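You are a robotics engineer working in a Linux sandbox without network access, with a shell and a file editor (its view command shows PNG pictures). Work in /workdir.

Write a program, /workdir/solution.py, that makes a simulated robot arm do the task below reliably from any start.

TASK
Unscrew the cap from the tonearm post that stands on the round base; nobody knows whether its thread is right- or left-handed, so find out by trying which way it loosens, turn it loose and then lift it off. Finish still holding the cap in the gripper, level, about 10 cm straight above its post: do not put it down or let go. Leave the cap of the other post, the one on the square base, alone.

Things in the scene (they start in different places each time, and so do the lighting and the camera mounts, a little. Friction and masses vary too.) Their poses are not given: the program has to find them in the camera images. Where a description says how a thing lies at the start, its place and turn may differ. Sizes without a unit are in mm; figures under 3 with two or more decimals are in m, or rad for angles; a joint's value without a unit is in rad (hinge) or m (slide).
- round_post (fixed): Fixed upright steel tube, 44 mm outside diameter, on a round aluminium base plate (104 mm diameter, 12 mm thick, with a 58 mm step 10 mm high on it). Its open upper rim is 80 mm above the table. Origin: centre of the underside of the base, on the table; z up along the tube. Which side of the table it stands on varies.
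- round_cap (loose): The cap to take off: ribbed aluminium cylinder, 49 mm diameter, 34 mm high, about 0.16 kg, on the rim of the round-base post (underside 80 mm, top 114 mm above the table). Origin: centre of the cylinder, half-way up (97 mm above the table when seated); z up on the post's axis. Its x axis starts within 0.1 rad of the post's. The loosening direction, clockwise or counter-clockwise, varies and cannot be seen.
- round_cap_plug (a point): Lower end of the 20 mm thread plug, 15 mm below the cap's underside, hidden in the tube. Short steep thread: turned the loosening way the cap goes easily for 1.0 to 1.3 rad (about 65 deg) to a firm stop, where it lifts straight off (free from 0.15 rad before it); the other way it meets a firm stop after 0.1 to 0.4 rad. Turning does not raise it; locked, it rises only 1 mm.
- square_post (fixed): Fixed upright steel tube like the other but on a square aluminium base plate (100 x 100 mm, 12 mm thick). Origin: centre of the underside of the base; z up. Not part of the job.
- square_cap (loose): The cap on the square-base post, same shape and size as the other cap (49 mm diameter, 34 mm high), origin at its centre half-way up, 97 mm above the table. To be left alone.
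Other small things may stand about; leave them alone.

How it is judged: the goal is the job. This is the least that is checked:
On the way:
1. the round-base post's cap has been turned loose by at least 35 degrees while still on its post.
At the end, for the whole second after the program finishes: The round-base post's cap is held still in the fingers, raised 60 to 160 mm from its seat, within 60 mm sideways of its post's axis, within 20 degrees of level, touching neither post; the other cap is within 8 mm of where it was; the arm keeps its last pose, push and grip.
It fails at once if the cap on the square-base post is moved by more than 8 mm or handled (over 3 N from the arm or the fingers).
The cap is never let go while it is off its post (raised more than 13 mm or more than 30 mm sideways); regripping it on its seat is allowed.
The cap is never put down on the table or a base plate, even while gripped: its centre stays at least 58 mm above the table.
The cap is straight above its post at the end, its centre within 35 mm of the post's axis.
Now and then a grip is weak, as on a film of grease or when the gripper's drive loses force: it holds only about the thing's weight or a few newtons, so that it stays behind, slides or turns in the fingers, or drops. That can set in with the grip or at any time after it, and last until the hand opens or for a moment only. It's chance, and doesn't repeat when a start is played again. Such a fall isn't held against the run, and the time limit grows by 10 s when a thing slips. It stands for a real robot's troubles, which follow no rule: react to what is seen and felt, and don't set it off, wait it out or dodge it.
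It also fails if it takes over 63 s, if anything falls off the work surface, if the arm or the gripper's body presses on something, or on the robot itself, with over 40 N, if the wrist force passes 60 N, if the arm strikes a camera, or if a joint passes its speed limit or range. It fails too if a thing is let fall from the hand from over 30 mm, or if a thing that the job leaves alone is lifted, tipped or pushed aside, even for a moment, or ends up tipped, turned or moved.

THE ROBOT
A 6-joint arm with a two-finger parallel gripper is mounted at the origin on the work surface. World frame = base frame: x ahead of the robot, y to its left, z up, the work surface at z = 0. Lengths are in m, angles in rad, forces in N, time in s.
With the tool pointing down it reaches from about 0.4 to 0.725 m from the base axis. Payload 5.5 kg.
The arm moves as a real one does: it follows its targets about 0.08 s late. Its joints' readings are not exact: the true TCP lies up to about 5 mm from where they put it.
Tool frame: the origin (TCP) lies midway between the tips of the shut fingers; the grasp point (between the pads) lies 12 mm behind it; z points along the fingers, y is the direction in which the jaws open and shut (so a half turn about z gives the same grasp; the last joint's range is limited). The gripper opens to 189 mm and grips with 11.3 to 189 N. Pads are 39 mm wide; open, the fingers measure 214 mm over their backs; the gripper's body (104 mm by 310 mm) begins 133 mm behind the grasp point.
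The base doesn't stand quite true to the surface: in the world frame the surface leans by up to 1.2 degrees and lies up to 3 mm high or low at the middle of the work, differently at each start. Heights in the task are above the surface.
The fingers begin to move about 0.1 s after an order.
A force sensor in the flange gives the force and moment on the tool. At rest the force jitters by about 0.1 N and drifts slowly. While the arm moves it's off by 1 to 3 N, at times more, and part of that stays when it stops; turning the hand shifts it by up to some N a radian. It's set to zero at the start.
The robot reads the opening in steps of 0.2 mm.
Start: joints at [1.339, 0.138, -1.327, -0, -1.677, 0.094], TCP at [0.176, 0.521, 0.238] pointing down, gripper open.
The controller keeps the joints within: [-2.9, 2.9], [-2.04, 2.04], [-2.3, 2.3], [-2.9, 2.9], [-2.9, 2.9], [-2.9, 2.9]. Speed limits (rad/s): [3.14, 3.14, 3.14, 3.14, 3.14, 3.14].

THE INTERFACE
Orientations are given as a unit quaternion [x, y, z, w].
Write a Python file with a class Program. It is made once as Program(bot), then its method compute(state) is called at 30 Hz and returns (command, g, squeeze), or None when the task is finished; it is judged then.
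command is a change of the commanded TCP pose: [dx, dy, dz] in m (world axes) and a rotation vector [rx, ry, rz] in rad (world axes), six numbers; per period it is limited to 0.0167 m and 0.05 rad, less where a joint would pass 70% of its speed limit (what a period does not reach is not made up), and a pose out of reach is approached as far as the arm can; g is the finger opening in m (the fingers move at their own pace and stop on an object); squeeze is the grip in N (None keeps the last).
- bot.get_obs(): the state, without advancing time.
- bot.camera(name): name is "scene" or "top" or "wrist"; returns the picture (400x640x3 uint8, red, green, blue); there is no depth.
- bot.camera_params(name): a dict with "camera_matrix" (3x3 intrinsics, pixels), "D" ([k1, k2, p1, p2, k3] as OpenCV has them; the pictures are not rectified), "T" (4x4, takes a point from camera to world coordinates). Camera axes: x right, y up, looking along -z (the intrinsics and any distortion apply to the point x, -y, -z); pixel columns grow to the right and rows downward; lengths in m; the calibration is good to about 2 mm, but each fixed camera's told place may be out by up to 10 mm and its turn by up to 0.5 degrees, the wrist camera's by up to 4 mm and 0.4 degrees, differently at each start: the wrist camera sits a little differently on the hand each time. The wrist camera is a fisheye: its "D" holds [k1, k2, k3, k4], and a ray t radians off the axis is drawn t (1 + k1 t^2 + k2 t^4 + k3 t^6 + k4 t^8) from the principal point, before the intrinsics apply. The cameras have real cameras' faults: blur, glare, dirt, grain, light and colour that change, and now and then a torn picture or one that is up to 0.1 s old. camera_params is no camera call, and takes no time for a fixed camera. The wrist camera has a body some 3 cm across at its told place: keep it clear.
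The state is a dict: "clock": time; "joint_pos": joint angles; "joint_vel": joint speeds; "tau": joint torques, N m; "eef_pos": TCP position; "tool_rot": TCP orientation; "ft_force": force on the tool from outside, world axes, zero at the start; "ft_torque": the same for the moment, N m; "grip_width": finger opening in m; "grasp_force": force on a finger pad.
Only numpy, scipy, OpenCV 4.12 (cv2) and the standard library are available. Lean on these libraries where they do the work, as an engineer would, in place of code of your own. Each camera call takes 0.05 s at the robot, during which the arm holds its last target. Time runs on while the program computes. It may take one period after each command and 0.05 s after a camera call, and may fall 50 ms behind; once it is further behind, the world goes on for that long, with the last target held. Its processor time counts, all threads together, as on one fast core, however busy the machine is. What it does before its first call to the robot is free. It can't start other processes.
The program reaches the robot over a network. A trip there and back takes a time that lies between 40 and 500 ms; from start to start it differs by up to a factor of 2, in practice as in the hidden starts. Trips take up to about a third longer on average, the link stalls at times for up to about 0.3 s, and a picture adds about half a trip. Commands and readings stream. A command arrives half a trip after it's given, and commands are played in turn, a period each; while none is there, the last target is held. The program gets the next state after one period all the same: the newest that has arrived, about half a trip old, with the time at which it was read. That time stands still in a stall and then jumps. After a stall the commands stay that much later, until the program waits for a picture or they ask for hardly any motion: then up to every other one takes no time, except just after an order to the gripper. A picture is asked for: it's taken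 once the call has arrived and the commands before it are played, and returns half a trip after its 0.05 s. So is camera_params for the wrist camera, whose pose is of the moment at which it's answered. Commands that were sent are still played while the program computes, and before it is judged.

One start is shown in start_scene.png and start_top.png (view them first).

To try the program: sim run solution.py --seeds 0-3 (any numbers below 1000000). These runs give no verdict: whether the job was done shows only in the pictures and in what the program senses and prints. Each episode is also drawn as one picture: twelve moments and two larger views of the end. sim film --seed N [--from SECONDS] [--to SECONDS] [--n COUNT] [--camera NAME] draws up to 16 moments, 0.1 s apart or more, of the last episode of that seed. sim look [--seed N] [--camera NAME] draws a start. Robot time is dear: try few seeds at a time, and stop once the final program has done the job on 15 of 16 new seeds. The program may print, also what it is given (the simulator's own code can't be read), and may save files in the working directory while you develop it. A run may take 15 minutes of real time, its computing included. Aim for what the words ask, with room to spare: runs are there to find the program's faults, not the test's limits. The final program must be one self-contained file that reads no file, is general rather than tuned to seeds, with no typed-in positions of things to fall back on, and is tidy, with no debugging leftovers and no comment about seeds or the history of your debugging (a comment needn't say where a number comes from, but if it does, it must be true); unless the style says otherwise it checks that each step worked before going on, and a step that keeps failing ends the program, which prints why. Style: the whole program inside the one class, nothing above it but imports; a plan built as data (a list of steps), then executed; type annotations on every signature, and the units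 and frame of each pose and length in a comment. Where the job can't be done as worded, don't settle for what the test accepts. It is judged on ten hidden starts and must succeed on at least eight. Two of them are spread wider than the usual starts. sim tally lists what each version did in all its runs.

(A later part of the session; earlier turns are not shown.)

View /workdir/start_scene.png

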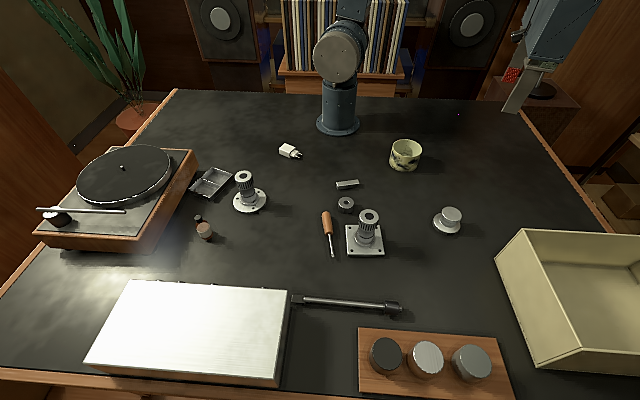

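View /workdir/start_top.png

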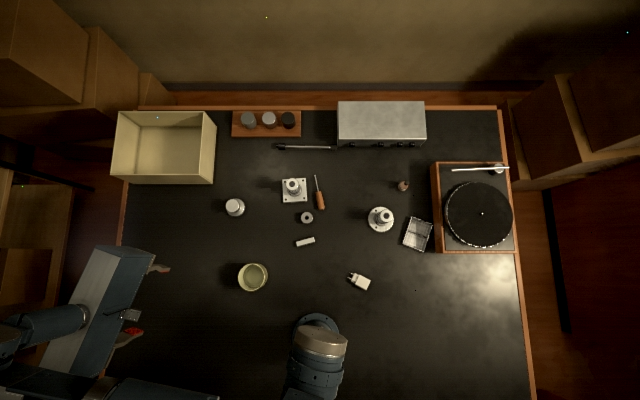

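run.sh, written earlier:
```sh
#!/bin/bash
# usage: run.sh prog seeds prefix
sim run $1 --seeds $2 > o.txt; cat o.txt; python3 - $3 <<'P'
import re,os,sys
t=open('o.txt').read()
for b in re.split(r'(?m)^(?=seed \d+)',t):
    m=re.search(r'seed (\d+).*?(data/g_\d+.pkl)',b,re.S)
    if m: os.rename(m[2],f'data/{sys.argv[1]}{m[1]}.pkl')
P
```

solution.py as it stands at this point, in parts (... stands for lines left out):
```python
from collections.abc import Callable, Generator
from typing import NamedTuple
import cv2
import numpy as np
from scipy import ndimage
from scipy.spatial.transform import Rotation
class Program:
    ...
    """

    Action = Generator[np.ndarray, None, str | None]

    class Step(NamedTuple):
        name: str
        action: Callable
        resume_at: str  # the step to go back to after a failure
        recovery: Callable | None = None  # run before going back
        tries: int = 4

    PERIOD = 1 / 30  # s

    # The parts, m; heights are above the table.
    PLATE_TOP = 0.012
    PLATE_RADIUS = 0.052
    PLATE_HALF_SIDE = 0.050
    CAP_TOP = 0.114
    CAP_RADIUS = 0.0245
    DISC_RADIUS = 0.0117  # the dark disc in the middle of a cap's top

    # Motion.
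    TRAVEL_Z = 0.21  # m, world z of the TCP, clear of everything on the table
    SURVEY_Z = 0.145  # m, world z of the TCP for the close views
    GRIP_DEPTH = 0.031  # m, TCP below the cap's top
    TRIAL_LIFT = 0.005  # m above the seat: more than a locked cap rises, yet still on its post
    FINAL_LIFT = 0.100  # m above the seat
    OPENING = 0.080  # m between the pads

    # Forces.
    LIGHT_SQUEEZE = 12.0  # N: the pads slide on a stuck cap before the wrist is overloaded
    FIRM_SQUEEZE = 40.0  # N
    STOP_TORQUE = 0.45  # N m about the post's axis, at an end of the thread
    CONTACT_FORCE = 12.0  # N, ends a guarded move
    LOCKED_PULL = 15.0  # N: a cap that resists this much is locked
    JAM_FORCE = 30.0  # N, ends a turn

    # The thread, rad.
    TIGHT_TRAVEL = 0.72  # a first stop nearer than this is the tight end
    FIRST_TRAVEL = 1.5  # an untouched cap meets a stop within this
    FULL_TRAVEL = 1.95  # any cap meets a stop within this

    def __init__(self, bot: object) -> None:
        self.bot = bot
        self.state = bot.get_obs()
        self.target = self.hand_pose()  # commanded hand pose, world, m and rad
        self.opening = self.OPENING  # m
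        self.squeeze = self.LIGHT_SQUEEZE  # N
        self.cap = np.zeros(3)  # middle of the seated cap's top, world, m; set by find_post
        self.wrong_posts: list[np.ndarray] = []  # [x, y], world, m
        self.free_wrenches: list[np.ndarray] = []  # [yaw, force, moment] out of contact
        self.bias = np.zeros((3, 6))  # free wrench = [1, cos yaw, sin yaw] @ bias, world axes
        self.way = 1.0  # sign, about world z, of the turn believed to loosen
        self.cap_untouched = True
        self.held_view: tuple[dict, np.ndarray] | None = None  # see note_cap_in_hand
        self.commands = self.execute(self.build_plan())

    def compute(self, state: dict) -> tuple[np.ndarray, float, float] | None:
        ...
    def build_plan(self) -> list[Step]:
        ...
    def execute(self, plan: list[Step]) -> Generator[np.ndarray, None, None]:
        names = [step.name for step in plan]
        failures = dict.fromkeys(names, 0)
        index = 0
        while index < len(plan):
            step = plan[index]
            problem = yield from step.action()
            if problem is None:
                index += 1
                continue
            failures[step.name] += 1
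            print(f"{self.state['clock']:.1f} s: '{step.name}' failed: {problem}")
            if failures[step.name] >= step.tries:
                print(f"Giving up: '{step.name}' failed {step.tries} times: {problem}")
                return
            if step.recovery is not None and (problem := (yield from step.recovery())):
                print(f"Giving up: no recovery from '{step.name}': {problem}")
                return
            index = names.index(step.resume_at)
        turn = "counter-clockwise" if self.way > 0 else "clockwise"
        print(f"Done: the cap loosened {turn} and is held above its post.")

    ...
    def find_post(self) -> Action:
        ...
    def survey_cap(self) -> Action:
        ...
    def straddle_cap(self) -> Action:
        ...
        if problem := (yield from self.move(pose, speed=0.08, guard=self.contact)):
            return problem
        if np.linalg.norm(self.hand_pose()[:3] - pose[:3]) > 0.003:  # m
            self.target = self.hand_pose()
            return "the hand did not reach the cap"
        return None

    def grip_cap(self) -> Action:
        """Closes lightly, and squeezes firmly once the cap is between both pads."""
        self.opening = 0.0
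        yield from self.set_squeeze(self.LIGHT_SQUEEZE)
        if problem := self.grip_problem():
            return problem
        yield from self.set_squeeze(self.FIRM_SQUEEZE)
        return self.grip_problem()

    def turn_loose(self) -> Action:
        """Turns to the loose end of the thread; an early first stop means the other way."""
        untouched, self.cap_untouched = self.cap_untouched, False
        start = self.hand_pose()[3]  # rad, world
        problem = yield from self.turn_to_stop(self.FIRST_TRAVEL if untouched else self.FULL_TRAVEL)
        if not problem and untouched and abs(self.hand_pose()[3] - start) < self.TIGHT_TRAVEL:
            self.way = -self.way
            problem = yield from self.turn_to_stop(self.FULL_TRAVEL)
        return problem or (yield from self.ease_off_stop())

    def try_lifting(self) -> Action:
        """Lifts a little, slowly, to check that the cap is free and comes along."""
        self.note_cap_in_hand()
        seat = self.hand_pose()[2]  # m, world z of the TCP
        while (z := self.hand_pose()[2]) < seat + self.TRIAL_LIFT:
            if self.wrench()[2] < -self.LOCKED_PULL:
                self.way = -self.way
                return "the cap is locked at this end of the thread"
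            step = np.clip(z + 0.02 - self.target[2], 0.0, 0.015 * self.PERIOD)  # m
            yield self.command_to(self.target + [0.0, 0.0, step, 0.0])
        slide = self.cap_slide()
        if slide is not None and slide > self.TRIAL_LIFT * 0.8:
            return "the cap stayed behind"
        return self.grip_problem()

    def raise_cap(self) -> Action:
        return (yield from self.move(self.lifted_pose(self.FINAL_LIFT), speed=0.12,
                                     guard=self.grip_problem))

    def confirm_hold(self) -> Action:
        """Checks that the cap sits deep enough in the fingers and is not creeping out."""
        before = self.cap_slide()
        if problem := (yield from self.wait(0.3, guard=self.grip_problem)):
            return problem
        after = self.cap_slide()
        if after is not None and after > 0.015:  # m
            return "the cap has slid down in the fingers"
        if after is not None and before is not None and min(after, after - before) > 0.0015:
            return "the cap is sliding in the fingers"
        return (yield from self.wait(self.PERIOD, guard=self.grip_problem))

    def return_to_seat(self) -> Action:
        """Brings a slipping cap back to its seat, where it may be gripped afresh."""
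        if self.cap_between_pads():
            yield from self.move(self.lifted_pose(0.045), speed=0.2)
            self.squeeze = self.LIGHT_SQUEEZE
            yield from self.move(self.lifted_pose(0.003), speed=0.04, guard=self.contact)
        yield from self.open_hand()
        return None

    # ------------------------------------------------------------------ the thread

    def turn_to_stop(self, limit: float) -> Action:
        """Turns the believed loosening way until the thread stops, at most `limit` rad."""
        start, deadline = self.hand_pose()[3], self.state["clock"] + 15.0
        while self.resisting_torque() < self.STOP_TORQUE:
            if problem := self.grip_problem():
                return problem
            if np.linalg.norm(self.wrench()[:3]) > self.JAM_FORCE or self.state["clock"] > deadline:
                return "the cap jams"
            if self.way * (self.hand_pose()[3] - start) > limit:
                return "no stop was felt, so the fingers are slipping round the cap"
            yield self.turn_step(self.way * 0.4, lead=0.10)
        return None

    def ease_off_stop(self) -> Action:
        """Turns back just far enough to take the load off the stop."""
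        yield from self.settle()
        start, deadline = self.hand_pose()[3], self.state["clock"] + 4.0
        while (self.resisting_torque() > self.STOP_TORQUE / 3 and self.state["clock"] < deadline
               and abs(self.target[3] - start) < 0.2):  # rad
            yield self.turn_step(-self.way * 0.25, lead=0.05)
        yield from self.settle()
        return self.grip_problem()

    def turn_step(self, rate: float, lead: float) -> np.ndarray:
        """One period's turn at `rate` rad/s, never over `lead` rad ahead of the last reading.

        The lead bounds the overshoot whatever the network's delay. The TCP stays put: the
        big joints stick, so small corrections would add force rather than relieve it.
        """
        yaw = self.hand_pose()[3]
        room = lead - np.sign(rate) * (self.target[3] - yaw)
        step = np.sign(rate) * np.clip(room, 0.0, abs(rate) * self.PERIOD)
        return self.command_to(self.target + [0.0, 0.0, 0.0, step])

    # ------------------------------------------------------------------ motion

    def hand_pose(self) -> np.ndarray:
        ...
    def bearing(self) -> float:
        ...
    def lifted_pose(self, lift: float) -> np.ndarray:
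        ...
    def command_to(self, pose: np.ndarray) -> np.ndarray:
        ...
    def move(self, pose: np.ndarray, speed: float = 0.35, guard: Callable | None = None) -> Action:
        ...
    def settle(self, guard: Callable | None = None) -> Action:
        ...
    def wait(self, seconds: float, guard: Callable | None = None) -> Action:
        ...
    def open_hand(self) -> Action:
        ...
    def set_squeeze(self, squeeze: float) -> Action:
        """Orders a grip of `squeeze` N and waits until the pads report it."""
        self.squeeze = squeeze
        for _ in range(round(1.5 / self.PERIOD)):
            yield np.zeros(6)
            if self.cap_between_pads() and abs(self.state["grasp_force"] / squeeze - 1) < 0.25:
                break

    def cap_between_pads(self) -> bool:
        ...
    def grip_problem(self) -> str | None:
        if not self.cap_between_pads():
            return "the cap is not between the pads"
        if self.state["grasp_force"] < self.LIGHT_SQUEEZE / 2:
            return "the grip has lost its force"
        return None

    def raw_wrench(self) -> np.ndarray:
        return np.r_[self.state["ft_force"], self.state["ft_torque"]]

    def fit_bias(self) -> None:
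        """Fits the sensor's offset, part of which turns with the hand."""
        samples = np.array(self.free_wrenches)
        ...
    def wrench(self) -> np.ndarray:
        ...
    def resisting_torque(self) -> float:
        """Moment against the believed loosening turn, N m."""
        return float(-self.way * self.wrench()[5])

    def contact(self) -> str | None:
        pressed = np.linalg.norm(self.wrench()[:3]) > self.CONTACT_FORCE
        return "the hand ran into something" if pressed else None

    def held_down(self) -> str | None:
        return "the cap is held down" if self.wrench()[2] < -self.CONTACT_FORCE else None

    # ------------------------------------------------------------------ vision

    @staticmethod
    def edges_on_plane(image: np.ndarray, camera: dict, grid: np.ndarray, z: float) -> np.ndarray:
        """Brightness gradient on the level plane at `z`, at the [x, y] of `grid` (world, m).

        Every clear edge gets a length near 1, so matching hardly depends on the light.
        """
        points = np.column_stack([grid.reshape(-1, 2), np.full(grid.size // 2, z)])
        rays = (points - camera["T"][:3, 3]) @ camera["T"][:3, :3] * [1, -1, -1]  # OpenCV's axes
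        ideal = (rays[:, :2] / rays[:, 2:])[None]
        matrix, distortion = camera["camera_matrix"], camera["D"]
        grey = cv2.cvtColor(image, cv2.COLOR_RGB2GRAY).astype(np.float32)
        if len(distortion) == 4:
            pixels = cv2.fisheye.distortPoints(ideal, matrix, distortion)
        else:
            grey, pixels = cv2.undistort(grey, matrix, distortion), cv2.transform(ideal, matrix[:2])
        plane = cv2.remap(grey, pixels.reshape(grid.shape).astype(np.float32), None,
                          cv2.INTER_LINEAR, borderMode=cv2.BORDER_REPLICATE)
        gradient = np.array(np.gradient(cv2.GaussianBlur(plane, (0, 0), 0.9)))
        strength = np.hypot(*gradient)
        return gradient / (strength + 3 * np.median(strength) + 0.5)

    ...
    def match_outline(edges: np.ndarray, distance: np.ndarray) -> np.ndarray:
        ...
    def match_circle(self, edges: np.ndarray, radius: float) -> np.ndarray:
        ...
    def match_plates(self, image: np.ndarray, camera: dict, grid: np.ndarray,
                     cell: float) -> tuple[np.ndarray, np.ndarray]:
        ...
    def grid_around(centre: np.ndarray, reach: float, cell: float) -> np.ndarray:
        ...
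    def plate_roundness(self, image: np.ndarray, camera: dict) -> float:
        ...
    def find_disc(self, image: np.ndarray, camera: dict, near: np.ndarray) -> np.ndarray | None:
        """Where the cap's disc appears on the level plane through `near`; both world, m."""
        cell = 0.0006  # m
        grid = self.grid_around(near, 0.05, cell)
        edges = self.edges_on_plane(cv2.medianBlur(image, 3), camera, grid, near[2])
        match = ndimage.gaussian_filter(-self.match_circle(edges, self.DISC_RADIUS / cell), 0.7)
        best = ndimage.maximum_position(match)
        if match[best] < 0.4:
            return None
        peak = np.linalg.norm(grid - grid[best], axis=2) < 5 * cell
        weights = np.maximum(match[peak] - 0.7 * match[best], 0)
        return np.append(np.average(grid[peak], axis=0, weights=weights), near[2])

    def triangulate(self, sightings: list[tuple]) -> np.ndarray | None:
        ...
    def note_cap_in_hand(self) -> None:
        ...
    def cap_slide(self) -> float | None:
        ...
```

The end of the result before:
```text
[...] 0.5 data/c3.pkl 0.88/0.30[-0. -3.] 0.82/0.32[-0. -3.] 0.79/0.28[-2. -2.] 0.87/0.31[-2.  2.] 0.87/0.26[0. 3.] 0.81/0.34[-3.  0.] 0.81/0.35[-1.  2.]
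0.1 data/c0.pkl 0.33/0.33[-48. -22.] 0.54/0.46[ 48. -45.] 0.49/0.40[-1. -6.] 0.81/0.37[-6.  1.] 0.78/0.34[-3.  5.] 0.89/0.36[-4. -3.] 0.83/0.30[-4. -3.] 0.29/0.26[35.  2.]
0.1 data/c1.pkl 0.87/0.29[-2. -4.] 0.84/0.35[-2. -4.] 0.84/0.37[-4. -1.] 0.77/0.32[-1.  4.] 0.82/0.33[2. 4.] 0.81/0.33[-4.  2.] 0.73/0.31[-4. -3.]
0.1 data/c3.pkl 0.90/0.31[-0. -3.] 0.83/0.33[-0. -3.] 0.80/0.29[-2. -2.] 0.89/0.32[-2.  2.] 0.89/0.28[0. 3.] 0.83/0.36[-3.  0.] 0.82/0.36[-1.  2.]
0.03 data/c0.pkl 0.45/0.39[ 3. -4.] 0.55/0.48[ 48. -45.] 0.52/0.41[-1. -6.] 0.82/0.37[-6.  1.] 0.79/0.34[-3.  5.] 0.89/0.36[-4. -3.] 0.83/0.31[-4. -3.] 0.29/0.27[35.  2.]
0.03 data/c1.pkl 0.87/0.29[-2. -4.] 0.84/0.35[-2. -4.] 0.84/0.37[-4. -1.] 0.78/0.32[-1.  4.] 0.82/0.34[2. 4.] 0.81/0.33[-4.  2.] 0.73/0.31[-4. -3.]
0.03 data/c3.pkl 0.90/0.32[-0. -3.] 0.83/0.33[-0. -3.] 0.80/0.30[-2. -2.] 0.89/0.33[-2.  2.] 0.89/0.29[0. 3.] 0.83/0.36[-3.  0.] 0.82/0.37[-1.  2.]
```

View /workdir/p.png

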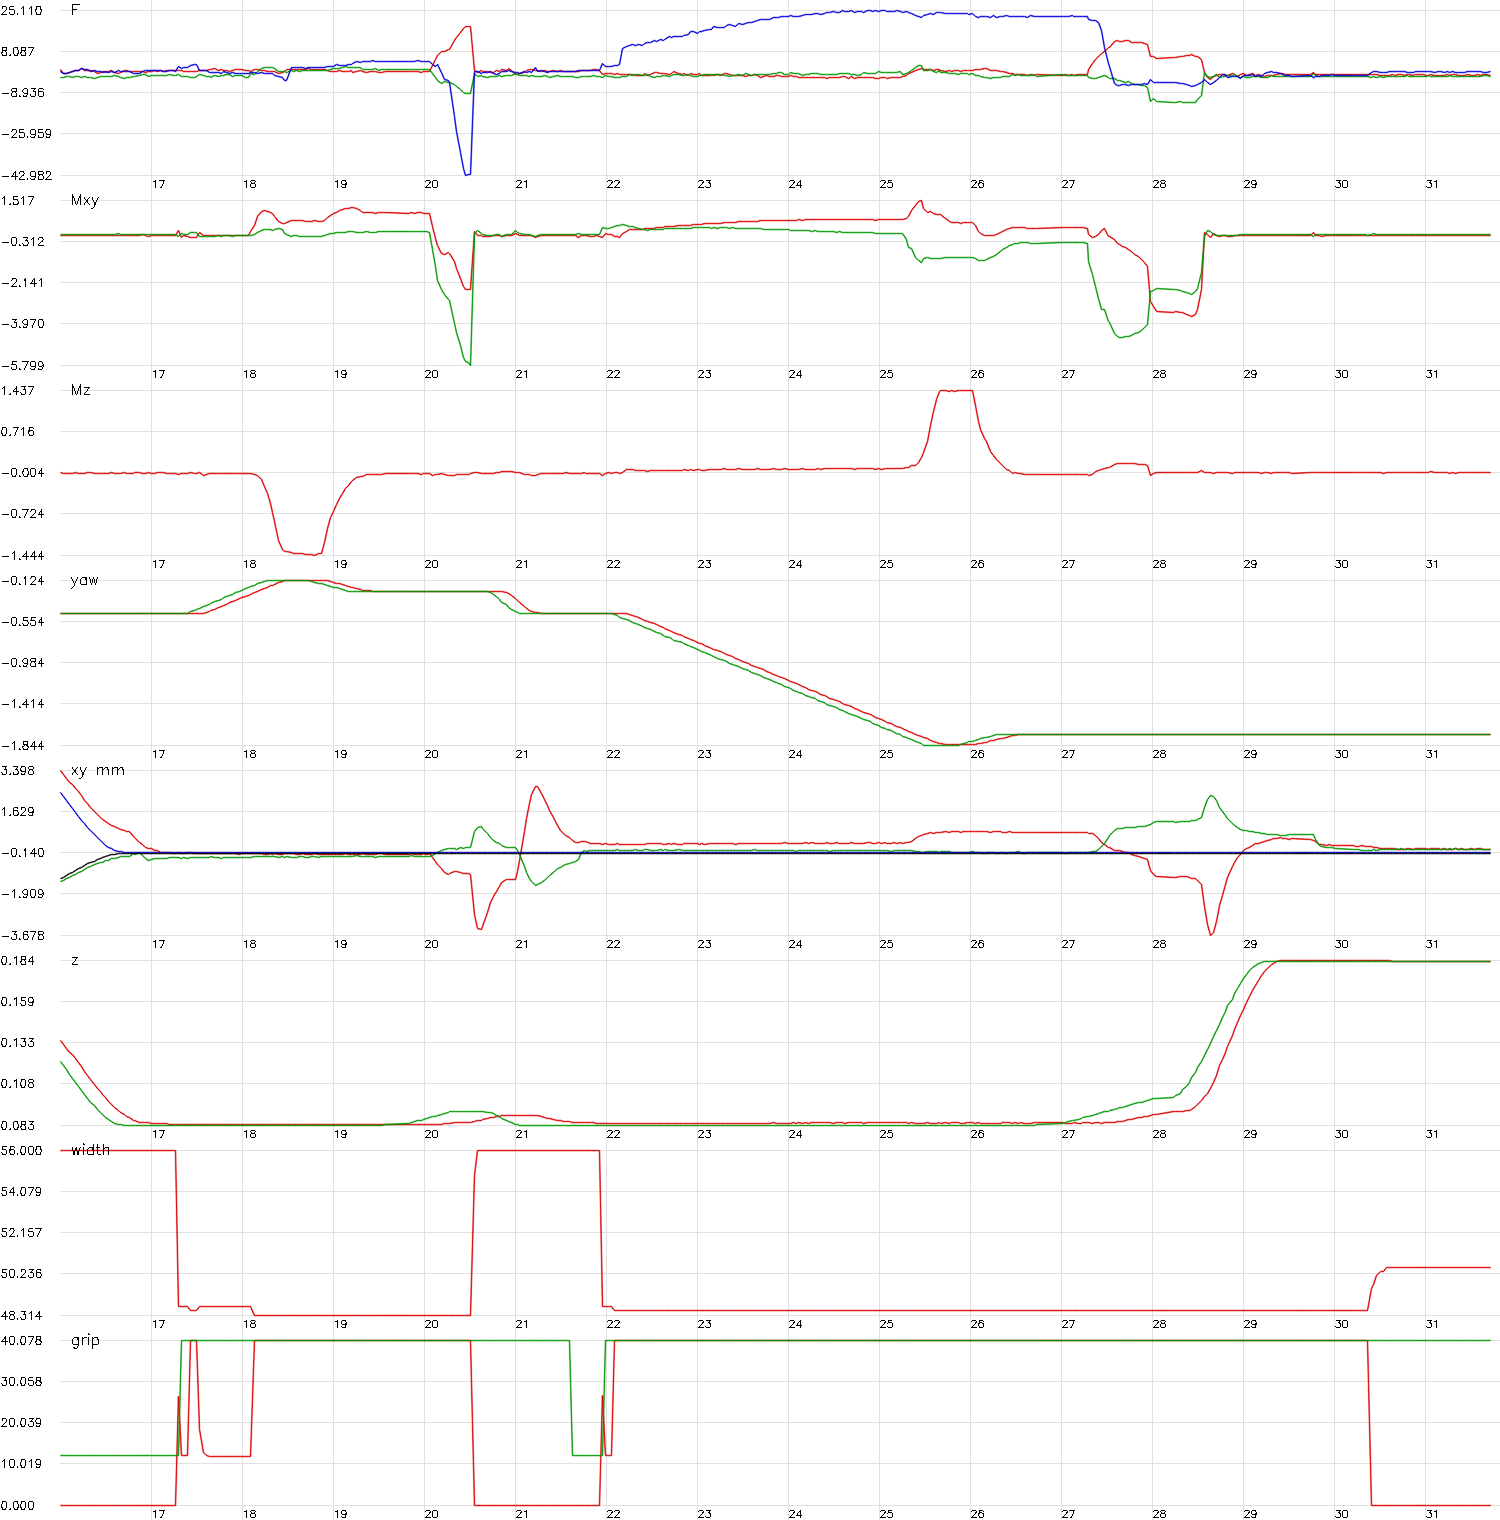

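```bash
cd /workdir; sim film --seed 3 --from 30.2 --to 31.4 --n 8 --camera wrist; python3 - <<'E'
import pickle,numpy as np
np.set_printoptions(precision=2,suppress=True)
L=pickle.load(open('data/d3.pkl','rb'))[0]
for l in L:
    if 17.2<l['clock']<18.3: print('%.2f %.2f %.4f'%(l['clock'],l['grasp_force'],l['grip_width']),l['W'])
E
```

View /workdir/pics/film_25_3.png

```text
picture: /workdir/pics/part_0_3.png
17.24 0.00 0.0637 [ 0.42  0.85  0.64 -0.   -0.01 -0.01]
17.27 0.00 0.0568 [ 0.51  0.9   0.37  0.   -0.   -0.  ]
17.30 26.38 0.0487 [ 0.49  1.33  2.53  0.25 -0.1  -0.03]
17.33 11.98 0.0487 [ 0.21  0.52  1.65 -0.06  0.03 -0.  ]
17.36 11.98 0.0487 [ 0.15  0.57  1.88 -0.01 -0.   -0.  ]
17.40 11.98 0.0487 [-0.08  0.57  1.89 -0.02  0.01  0.  ]
17.43 39.85 0.0485 [-0.12  0.18  2.88 -0.06  0.07  0.01]
17.48 39.94 0.0485 [ 0.03  0.28  3.05 -0.09  0.08 -0.  ]
17.50 39.95 0.0485 [-0.11  0.41  3.   -0.07  0.08  0.  ]
17.53 18.37 0.0487 [ 0.46  1.17  0.62  0.16 -0.07  0.01]
17.57 12.76 0.0487 [ 0.41  0.89  0.56  0.   -0.1  -0.04]
17.61 12.00 0.0487 [ 0.36  0.71  0.59 -0.   -0.1  -0.02]
17.64 11.81 0.0487 [ 0.63  0.43  0.04 -0.01 -0.08 -0.  ]
17.65 11.79 0.0487 [ 0.69  0.18 -0.19  0.01 -0.08 -0.  ]
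17.70 11.75 0.0487 [ 1.1   0.95  0.06  0.01 -0.06  0.  ]
17.74 11.74 0.0487 [ 0.49  0.55 -0.1   0.   -0.06 -0.  ]
17.77 11.74 0.0487 [ 0.78  0.79 -0.52  0.   -0.07 -0.01]
17.80 11.74 0.0487 [ 0.47  0.64  0.27  0.01 -0.06  0.  ]
17.83 11.74 0.0487 [ 0.19  1.1  -0.31  0.01 -0.06 -0.  ]
17.87 11.74 0.0487 [-0.22  1.19 -0.59  0.01 -0.06  0.  ]
17.89 11.74 0.0487 [ 0.05  0.51 -0.28  0.   -0.06 -0.  ]
17.93 11.74 0.0487 [ 0.49  0.62 -0.5   0.01 -0.05 -0.01]
17.98 11.74 0.0487 [ 0.51  0.66 -0.41 -0.   -0.05 -0.01]
17.99 11.74 0.0487 [ 0.67  0.59 -0.65  0.02 -0.06 -0.  ]
18.04 11.74 0.0487 [ 0.08 -0.28 -0.42  0.   -0.06 -0.01]
18.07 11.74 0.0487 [ 0.13  0.04 -0.39  0.03 -0.05 -0.01]
18.09 11.74 0.0487 [-0.08  1.42 -0.07  0.18 -0.04 -0.  ]
18.13 40.00 0.0483 [ 0.45  1.22 -0.04  0.46 -0.01 -0.02]
18.17 40.00 0.0483 [ 0.48  2.29 -0.43  0.86  0.08 -0.05]
18.21 40.00 0.0483 [ 0.13  3.42 -0.04  1.08  0.19 -0.11]
18.24 40.00 0.0483 [ 0.1   3.87 -0.38  1.11  0.25 -0.23]
18.27 40.00 0.0483 [-0.37  4.04 -0.43  1.08  0.24 -0.35]
```

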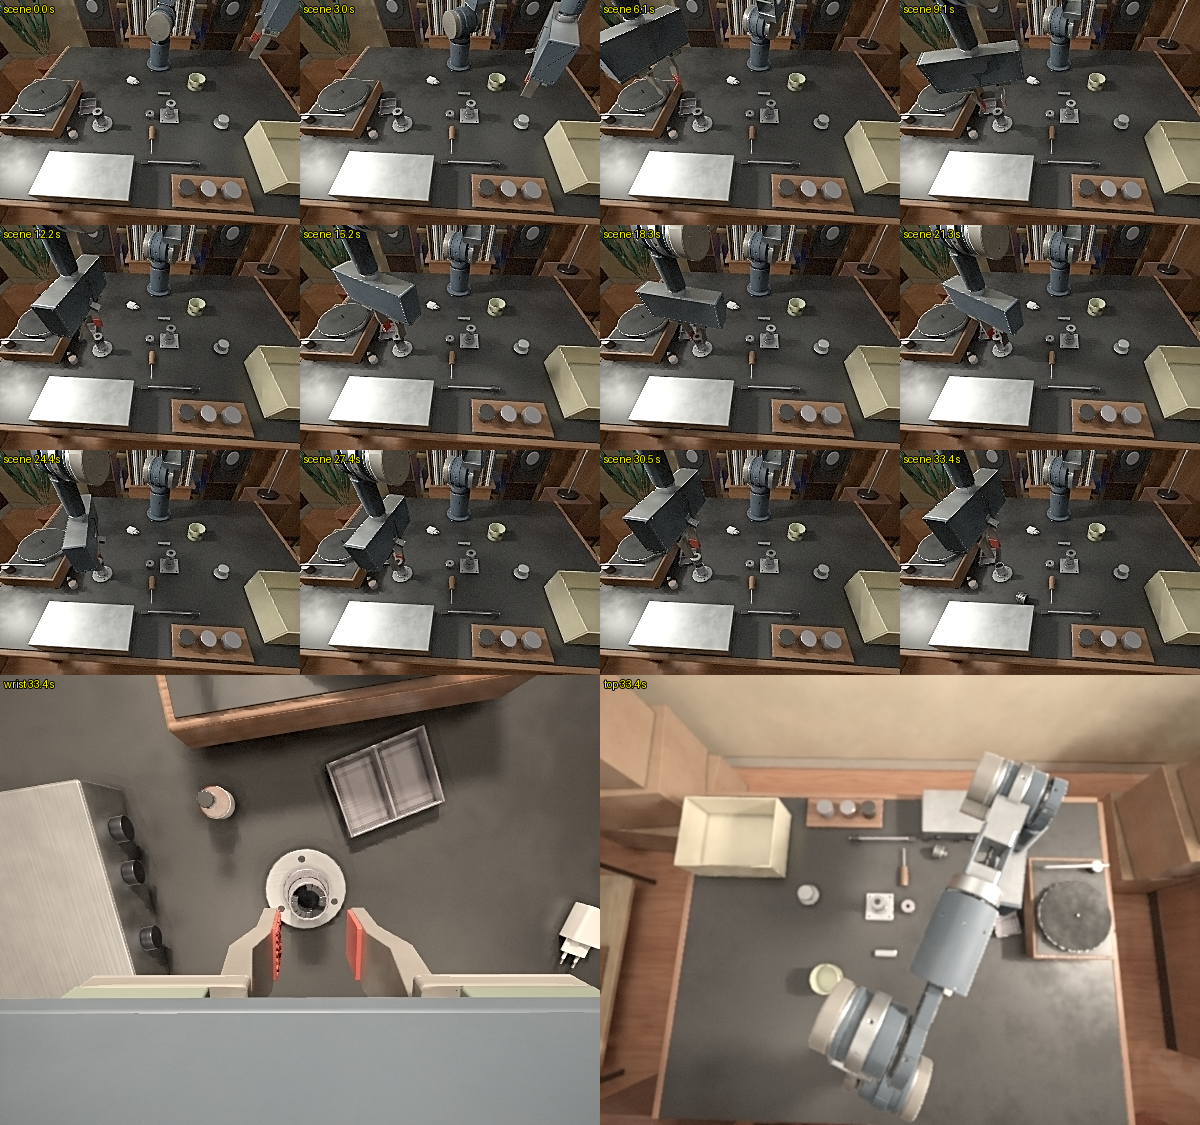

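View /workdir/pics/part_0_3.png

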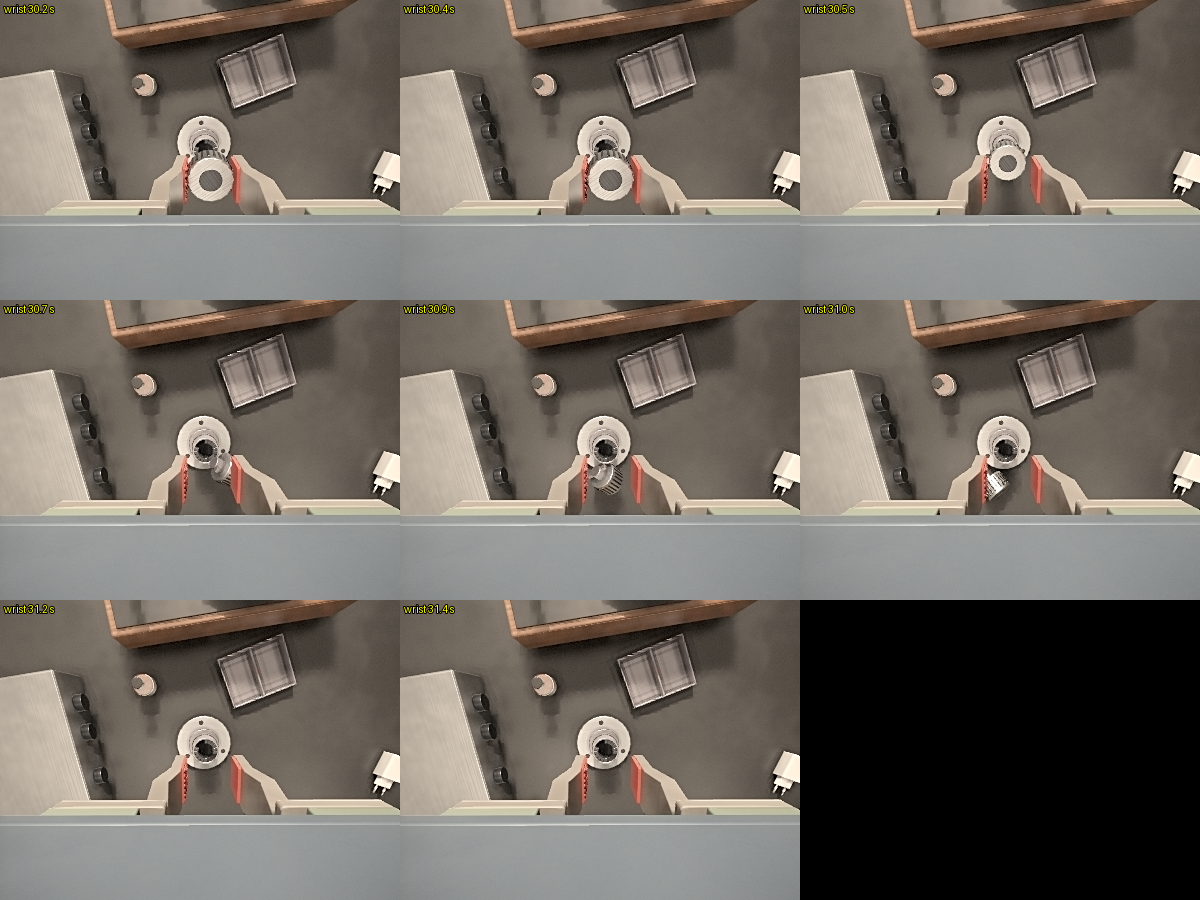

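```bash
cd /workdir; python3 - <<'E'
t=open('solution.py').read()
def sub(a,b):
    global t
    assert t.count(a)==1,(a,t.count(a)); t=t.replace(a,b)
def block(a,b,new):
    global t
    i=t.index(a);j=t.index(b,i);t=t[:i]+new+t[j:]
block("        resume_at: str","    PERIOD =",'''        on_success: str | None  # name of the next step; None when the job is done
        on_failure: str
        tries: int = 5

''')
block("    FIRM_SQUEEZE =","    def __init__",'''    TURN_SQUEEZE = 25.0  # N: lets the cap swivel between the pads to follow a leaning post
    HOLD_SQUEEZE = 60.0  # N
    STOP_TORQUE = 0.36  # N m about the post's axis, at an end of the thread
    CONTACT_FORCE = 12.0  # N, ends a guarded move
    JAM_FORCE = 30.0  # N, ends a turn

    # The thread, rad.
    TIGHT_TRAVEL = 0.72  # a first stop nearer than this is the tight end
    FULL_TRAVEL = 1.95  # a cap that follows the hand meets a stop within this

''')
sub("        self.cap_untouched = True\n","        self.first_turn = 0.0  # rad turned before any stop was met; infinite afterwards\n        self.cap_freed = False  # the cap has already come up off its seat\n        self.regripped_for_view = False\n")
block("        return [\n            self.Step","        turn = \"counter",'''        return [
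            self.Step("find post", self.find_post, "survey cap", "find post"),
            self.Step("survey cap", self.survey_cap, "straddle cap", "find post", tries=3),
            self.Step("straddle cap", self.straddle_cap, "grip cap", "survey cap", tries=3),
            self.Step("grip cap", self.grip_cap, "turn loose", "straddle cap"),
            self.Step("turn loose", self.turn_loose, "try lifting", "straddle cap"),
            self.Step("try lifting", self.try_lifting, "raise cap", "straddle cap"),
            self.Step("raise cap", self.raise_cap, "confirm hold", "reseat cap"),
            self.Step("confirm hold", self.confirm_hold, None, "reseat cap"),
            self.Step("reseat cap", self.reseat_cap, "straddle cap", "raise cap", tries=3),
        ]

    def execute(self, plan: list[Step]) -> Generator[np.ndarray, None, None]:
        steps = {step.name: step for step in plan}
        failures = dict.fromkeys(steps, 0)
        name = plan[0].name
        while name is not None:
            step = steps[name]
            problem = yield from step.action()
            if problem:
                failures[name] += 1
                if failures[name] >= step.tries:
                    print(f"Giving up: '{name}' failed {step.tries} times: {problem}")
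                    return
                print(f"{self.state['clock']:.1f} s: '{name}' failed: {problem}")
            name = step.on_failure if problem else step.on_success
''')
block("    def grip_cap","    def ease_off_stop",'''    def grip_cap(self) -> Action:
        """Closes lightly, and squeezes harder once the cap is between both pads."""
        self.opening = 0.0
        return ((yield from self.set_squeeze(self.LIGHT_SQUEEZE))
                or (yield from self.set_squeeze(self.TURN_SQUEEZE)))

    def turn_loose(self) -> Action:
        """Turns to the loose end of the thread; an early first stop means the other way."""
        if self.cap_freed:
            return None
        start = self.hand_pose()[3]  # rad, world
        problem = yield from self.turn_to_stop()
        self.first_turn += abs(self.hand_pose()[3] - start)
        if problem:
            return problem
        tight_end, self.first_turn = self.first_turn < self.TIGHT_TRAVEL, np.inf
        if tight_end:
            self.way = -self.way
            problem = yield from self.turn_to_stop()
        return problem or (yield from self.ease_off_stop())

    def try_lifting(self) -> Action:
        """Lifts a little with a light grip, to check that the cap is free and comes along."""
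        self.note_cap_in_hand()
        if self.held_view is None and not self.regripped_for_view:
            self.regripped_for_view = True
            return "the cap cannot be watched from this side"
        if problem := (yield from self.set_squeeze(self.LIGHT_SQUEEZE)):
            return problem
        seat = self.hand_pose()[2]  # m, world z of the TCP
        while self.hand_pose()[2] < seat + self.TRIAL_LIFT:
            if self.wrench()[2] < -self.CONTACT_FORCE or self.target[2] > seat + 0.03:  # N; m
                if not self.cap_freed:
                    self.way = -self.way
                self.cap_freed = False
                return "the cap is still locked"
            yield self.command_to(self.target + [0.0, 0.0, 0.012 * self.PERIOD, 0.0])  # m
        if problem := (yield from self.set_squeeze(self.HOLD_SQUEEZE)):
            return problem
        slide = self.cap_slide()
        if slide is not None and slide > 0.8 * self.TRIAL_LIFT:
            return "the cap stayed behind"
        self.cap_freed = True
        return None

    def raise_cap(self) -> Action:
        self.squeeze = self.HOLD_SQUEEZE
        return (yield from self.move(self.lifted_pose(self.FINAL_LIFT), speed=0.12,
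                                     guard=self.cap_missing))

    def confirm_hold(self) -> Action:
        """Checks that the cap is gripped firmly, deep enough, and is not creeping out."""
        before = self.cap_slide()
        if problem := (yield from self.wait(0.3, guard=self.cap_missing)):
            return problem
        after = self.cap_slide()
        if after is not None and after > 0.018:  # m
            return "the cap has slid down in the fingers"
        if None not in (before, after) and min(after, after - before) > 0.0015:  # m
            return "the cap is sliding in the fingers"
        return (yield from self.wait(self.PERIOD, guard=self.grip_problem))

    def reseat_cap(self) -> Action:
        """Brings a badly held cap back onto its post, where it may be gripped afresh."""
        if self.cap_missing():
            return None
        above_post = self.PLUG_LENGTH + 0.007 + (self.cap_slide() or 0.0)  # m
        yield from self.move(self.lifted_pose(above_post), speed=0.15, guard=self.pressing_down)
        yield from self.set_squeeze(self.LIGHT_SQUEEZE)
        if not self.cap_missing():
            yield from self.move(self.lifted_pose(0.0), speed=0.02, guard=self.pressing_down)
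        height = self.hand_pose()[2] - self.lifted_pose(self.cap_slide() or 0.0)[2]  # m, over seat
        if height > 0.010 and not self.cap_missing():
            return "the cap does not go back onto its post"
        return None

    # ------------------------------------------------------------------ the thread

    def turn_to_stop(self) -> Action:
        """Turns the way believed to loosen until the thread stops."""
        start, deadline = self.hand_pose()[3], self.state["clock"] + 15.0  # rad, world; s
        while self.resisting_torque() < self.STOP_TORQUE:
            if problem := self.grip_problem():
                return problem
            if np.linalg.norm(self.wrench()[:3]) > self.JAM_FORCE or self.state["clock"] > deadline:
                return "the cap jams"
            if self.way * (self.hand_pose()[3] - start) > self.FULL_TRAVEL:
                return "no stop was felt, so the fingers are slipping round the cap"
            yield self.turn_step(self.way * 0.4, lead=0.10)
        return None

''')
sub("self.state[\"clock\"] + 4.0\n","self.state[\"clock\"] + 4.0  # rad, world; s\n")
sub("self.STOP_TORQUE / 3 and","self.STOP_TORQUE / 2 and")
sub("    DISC_RADIUS =","    PLUG_LENGTH = 0.015\n    DISC_RADIUS =")
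block("            if self.cap_between_pads() and abs","    def raw_wrench",'''            if not self.cap_missing() and abs(self.state["grasp_force"] / squeeze - 1) < 0.25:
                break
        return self.grip_problem()

    def cap_missing(self) -> str | None:
        missing = abs(self.state["grip_width"] - 2 * self.CAP_RADIUS) > 0.003  # m
        return "the cap is not between the pads" if missing else None

    def grip_problem(self) -> str | None:
        weak = self.state["grasp_force"] < 0.6 * self.squeeze
        return self.cap_missing() or ("the grip has lost its force" if weak else None)

''')
block("    def held_down","    # ------------------------------------------------------------------ vision",'''    def pressing_down(self) -> str | None:
        return "the hand presses down" if self.wrench()[2] > self.CONTACT_FORCE else None

''')
sub("np.median(strength) + 0.5","np.median(strength) + 0.1")
sub('''        best = ndimage.maximum_position(match)
        if match[best] < 0.4:''','''        best = ndimage.maximum_position(match, np.linalg.norm(grid - near[:2], axis=2) < 0.035)
        if match[best] < 0.5:''')
open('solution.py','w').write(t)
E
cat > dev/inj1.py <<'E'

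P1=Program
class Program(P1):
    TIGHT_TRAVEL=0.0
    once=True
    def confirm_hold(s):
        r=yield from super().confirm_hold()
        if s.once:
            s.once=False;return 'INJECTED'
        return r
E
cat solution.py dev/wrap.py dev/inj1.py > dev/t.py; dev/run.sh dev/t.py 2-3 d; python3 dev/plot.py data/d2.pkl 14
```

View /workdir/p.png

```text
seed 2: ran (39.86 s, 0.24 s of it while the program computed)
  peaks (forces smoothed over 0.04 s; joint_speed as a share of its limit): {'wrist_N': 25.98, 'joint_speed': 0.42}
  printed:
    17.6 s: 'try lifting' failed: the cap is still locked
    28.6 s: 'confirm hold' failed: INJECTED
    Done: the cap loosened clockwise and is held above its post.
    0.34 | 0.35 | 0.29 | 0.27 | 0.34 | 0.26 | tri 6 [-0.0032 -0.0028  0.0039] | 26.4s slide 0.9 | 28.0s slide 0.8 | 28.5s slide 0.8 | 28.6s slide 0.8 | 31.9s slide 0.9 | 36.1s slide -2.0 | 37.6s slide -2.0 | 38.2s slide -2.0
    cap [0.6148 0.1682 0.1179] end [0.615  0.168  0.1875 0.267 ] w 0.0483 maxMz 1.35
    data/g_1799188399165293.pkl
seed 3: ran (51.3 s, 0.25 s of it while the program computed)
  peaks (forces smoothed over 0.04 s; joint_speed as a share of its limit): {'wrist_N': 25.16, 'joint_speed': 0.42}
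  printed:
    20.4 s: 'try lifting' failed: the cap is still locked
    29.5 s: 'try lifting' failed: the cap stayed behind
    32.6 s: 'turn loose' failed: the grip has lost its force
    38.4 s: 'try lifting' failed: the grip has lost its force
    45.5 s: 'confirm hold' failed: INJECTED
    47.6 s: 'reseat cap' failed: the cap does not go back onto its post
    Done: the cap loosened clockwise and is held above its post.
    0.59 | 0.30 | 0.30 | 0.29 | 0.31 | 0.30 | tri 6 [-0.0041  0.0018 -0.0003] | 29.5s slide 8.6 | 43.3s slide -2.3 | 44.8s slide -2.3 | 45.3s slide -2.3 | 45.5s slide -2.3 | 47.6s slide -5.1 | 49.2s slide -7.0 | 49.6s slide -7.0
    cap [ 0.5749 -0.2922  0.1137] end [ 0.5751 -0.2922  0.1839 -0.5068] w 0.0483 maxMz 1.22
    data/g_1799188417543796.pkl
seed 2 drawn, picture: /workdir/pics/film_27_2.png
seed 3 drawn, picture: /workdir/pics/film_27_3.png
2 run
```

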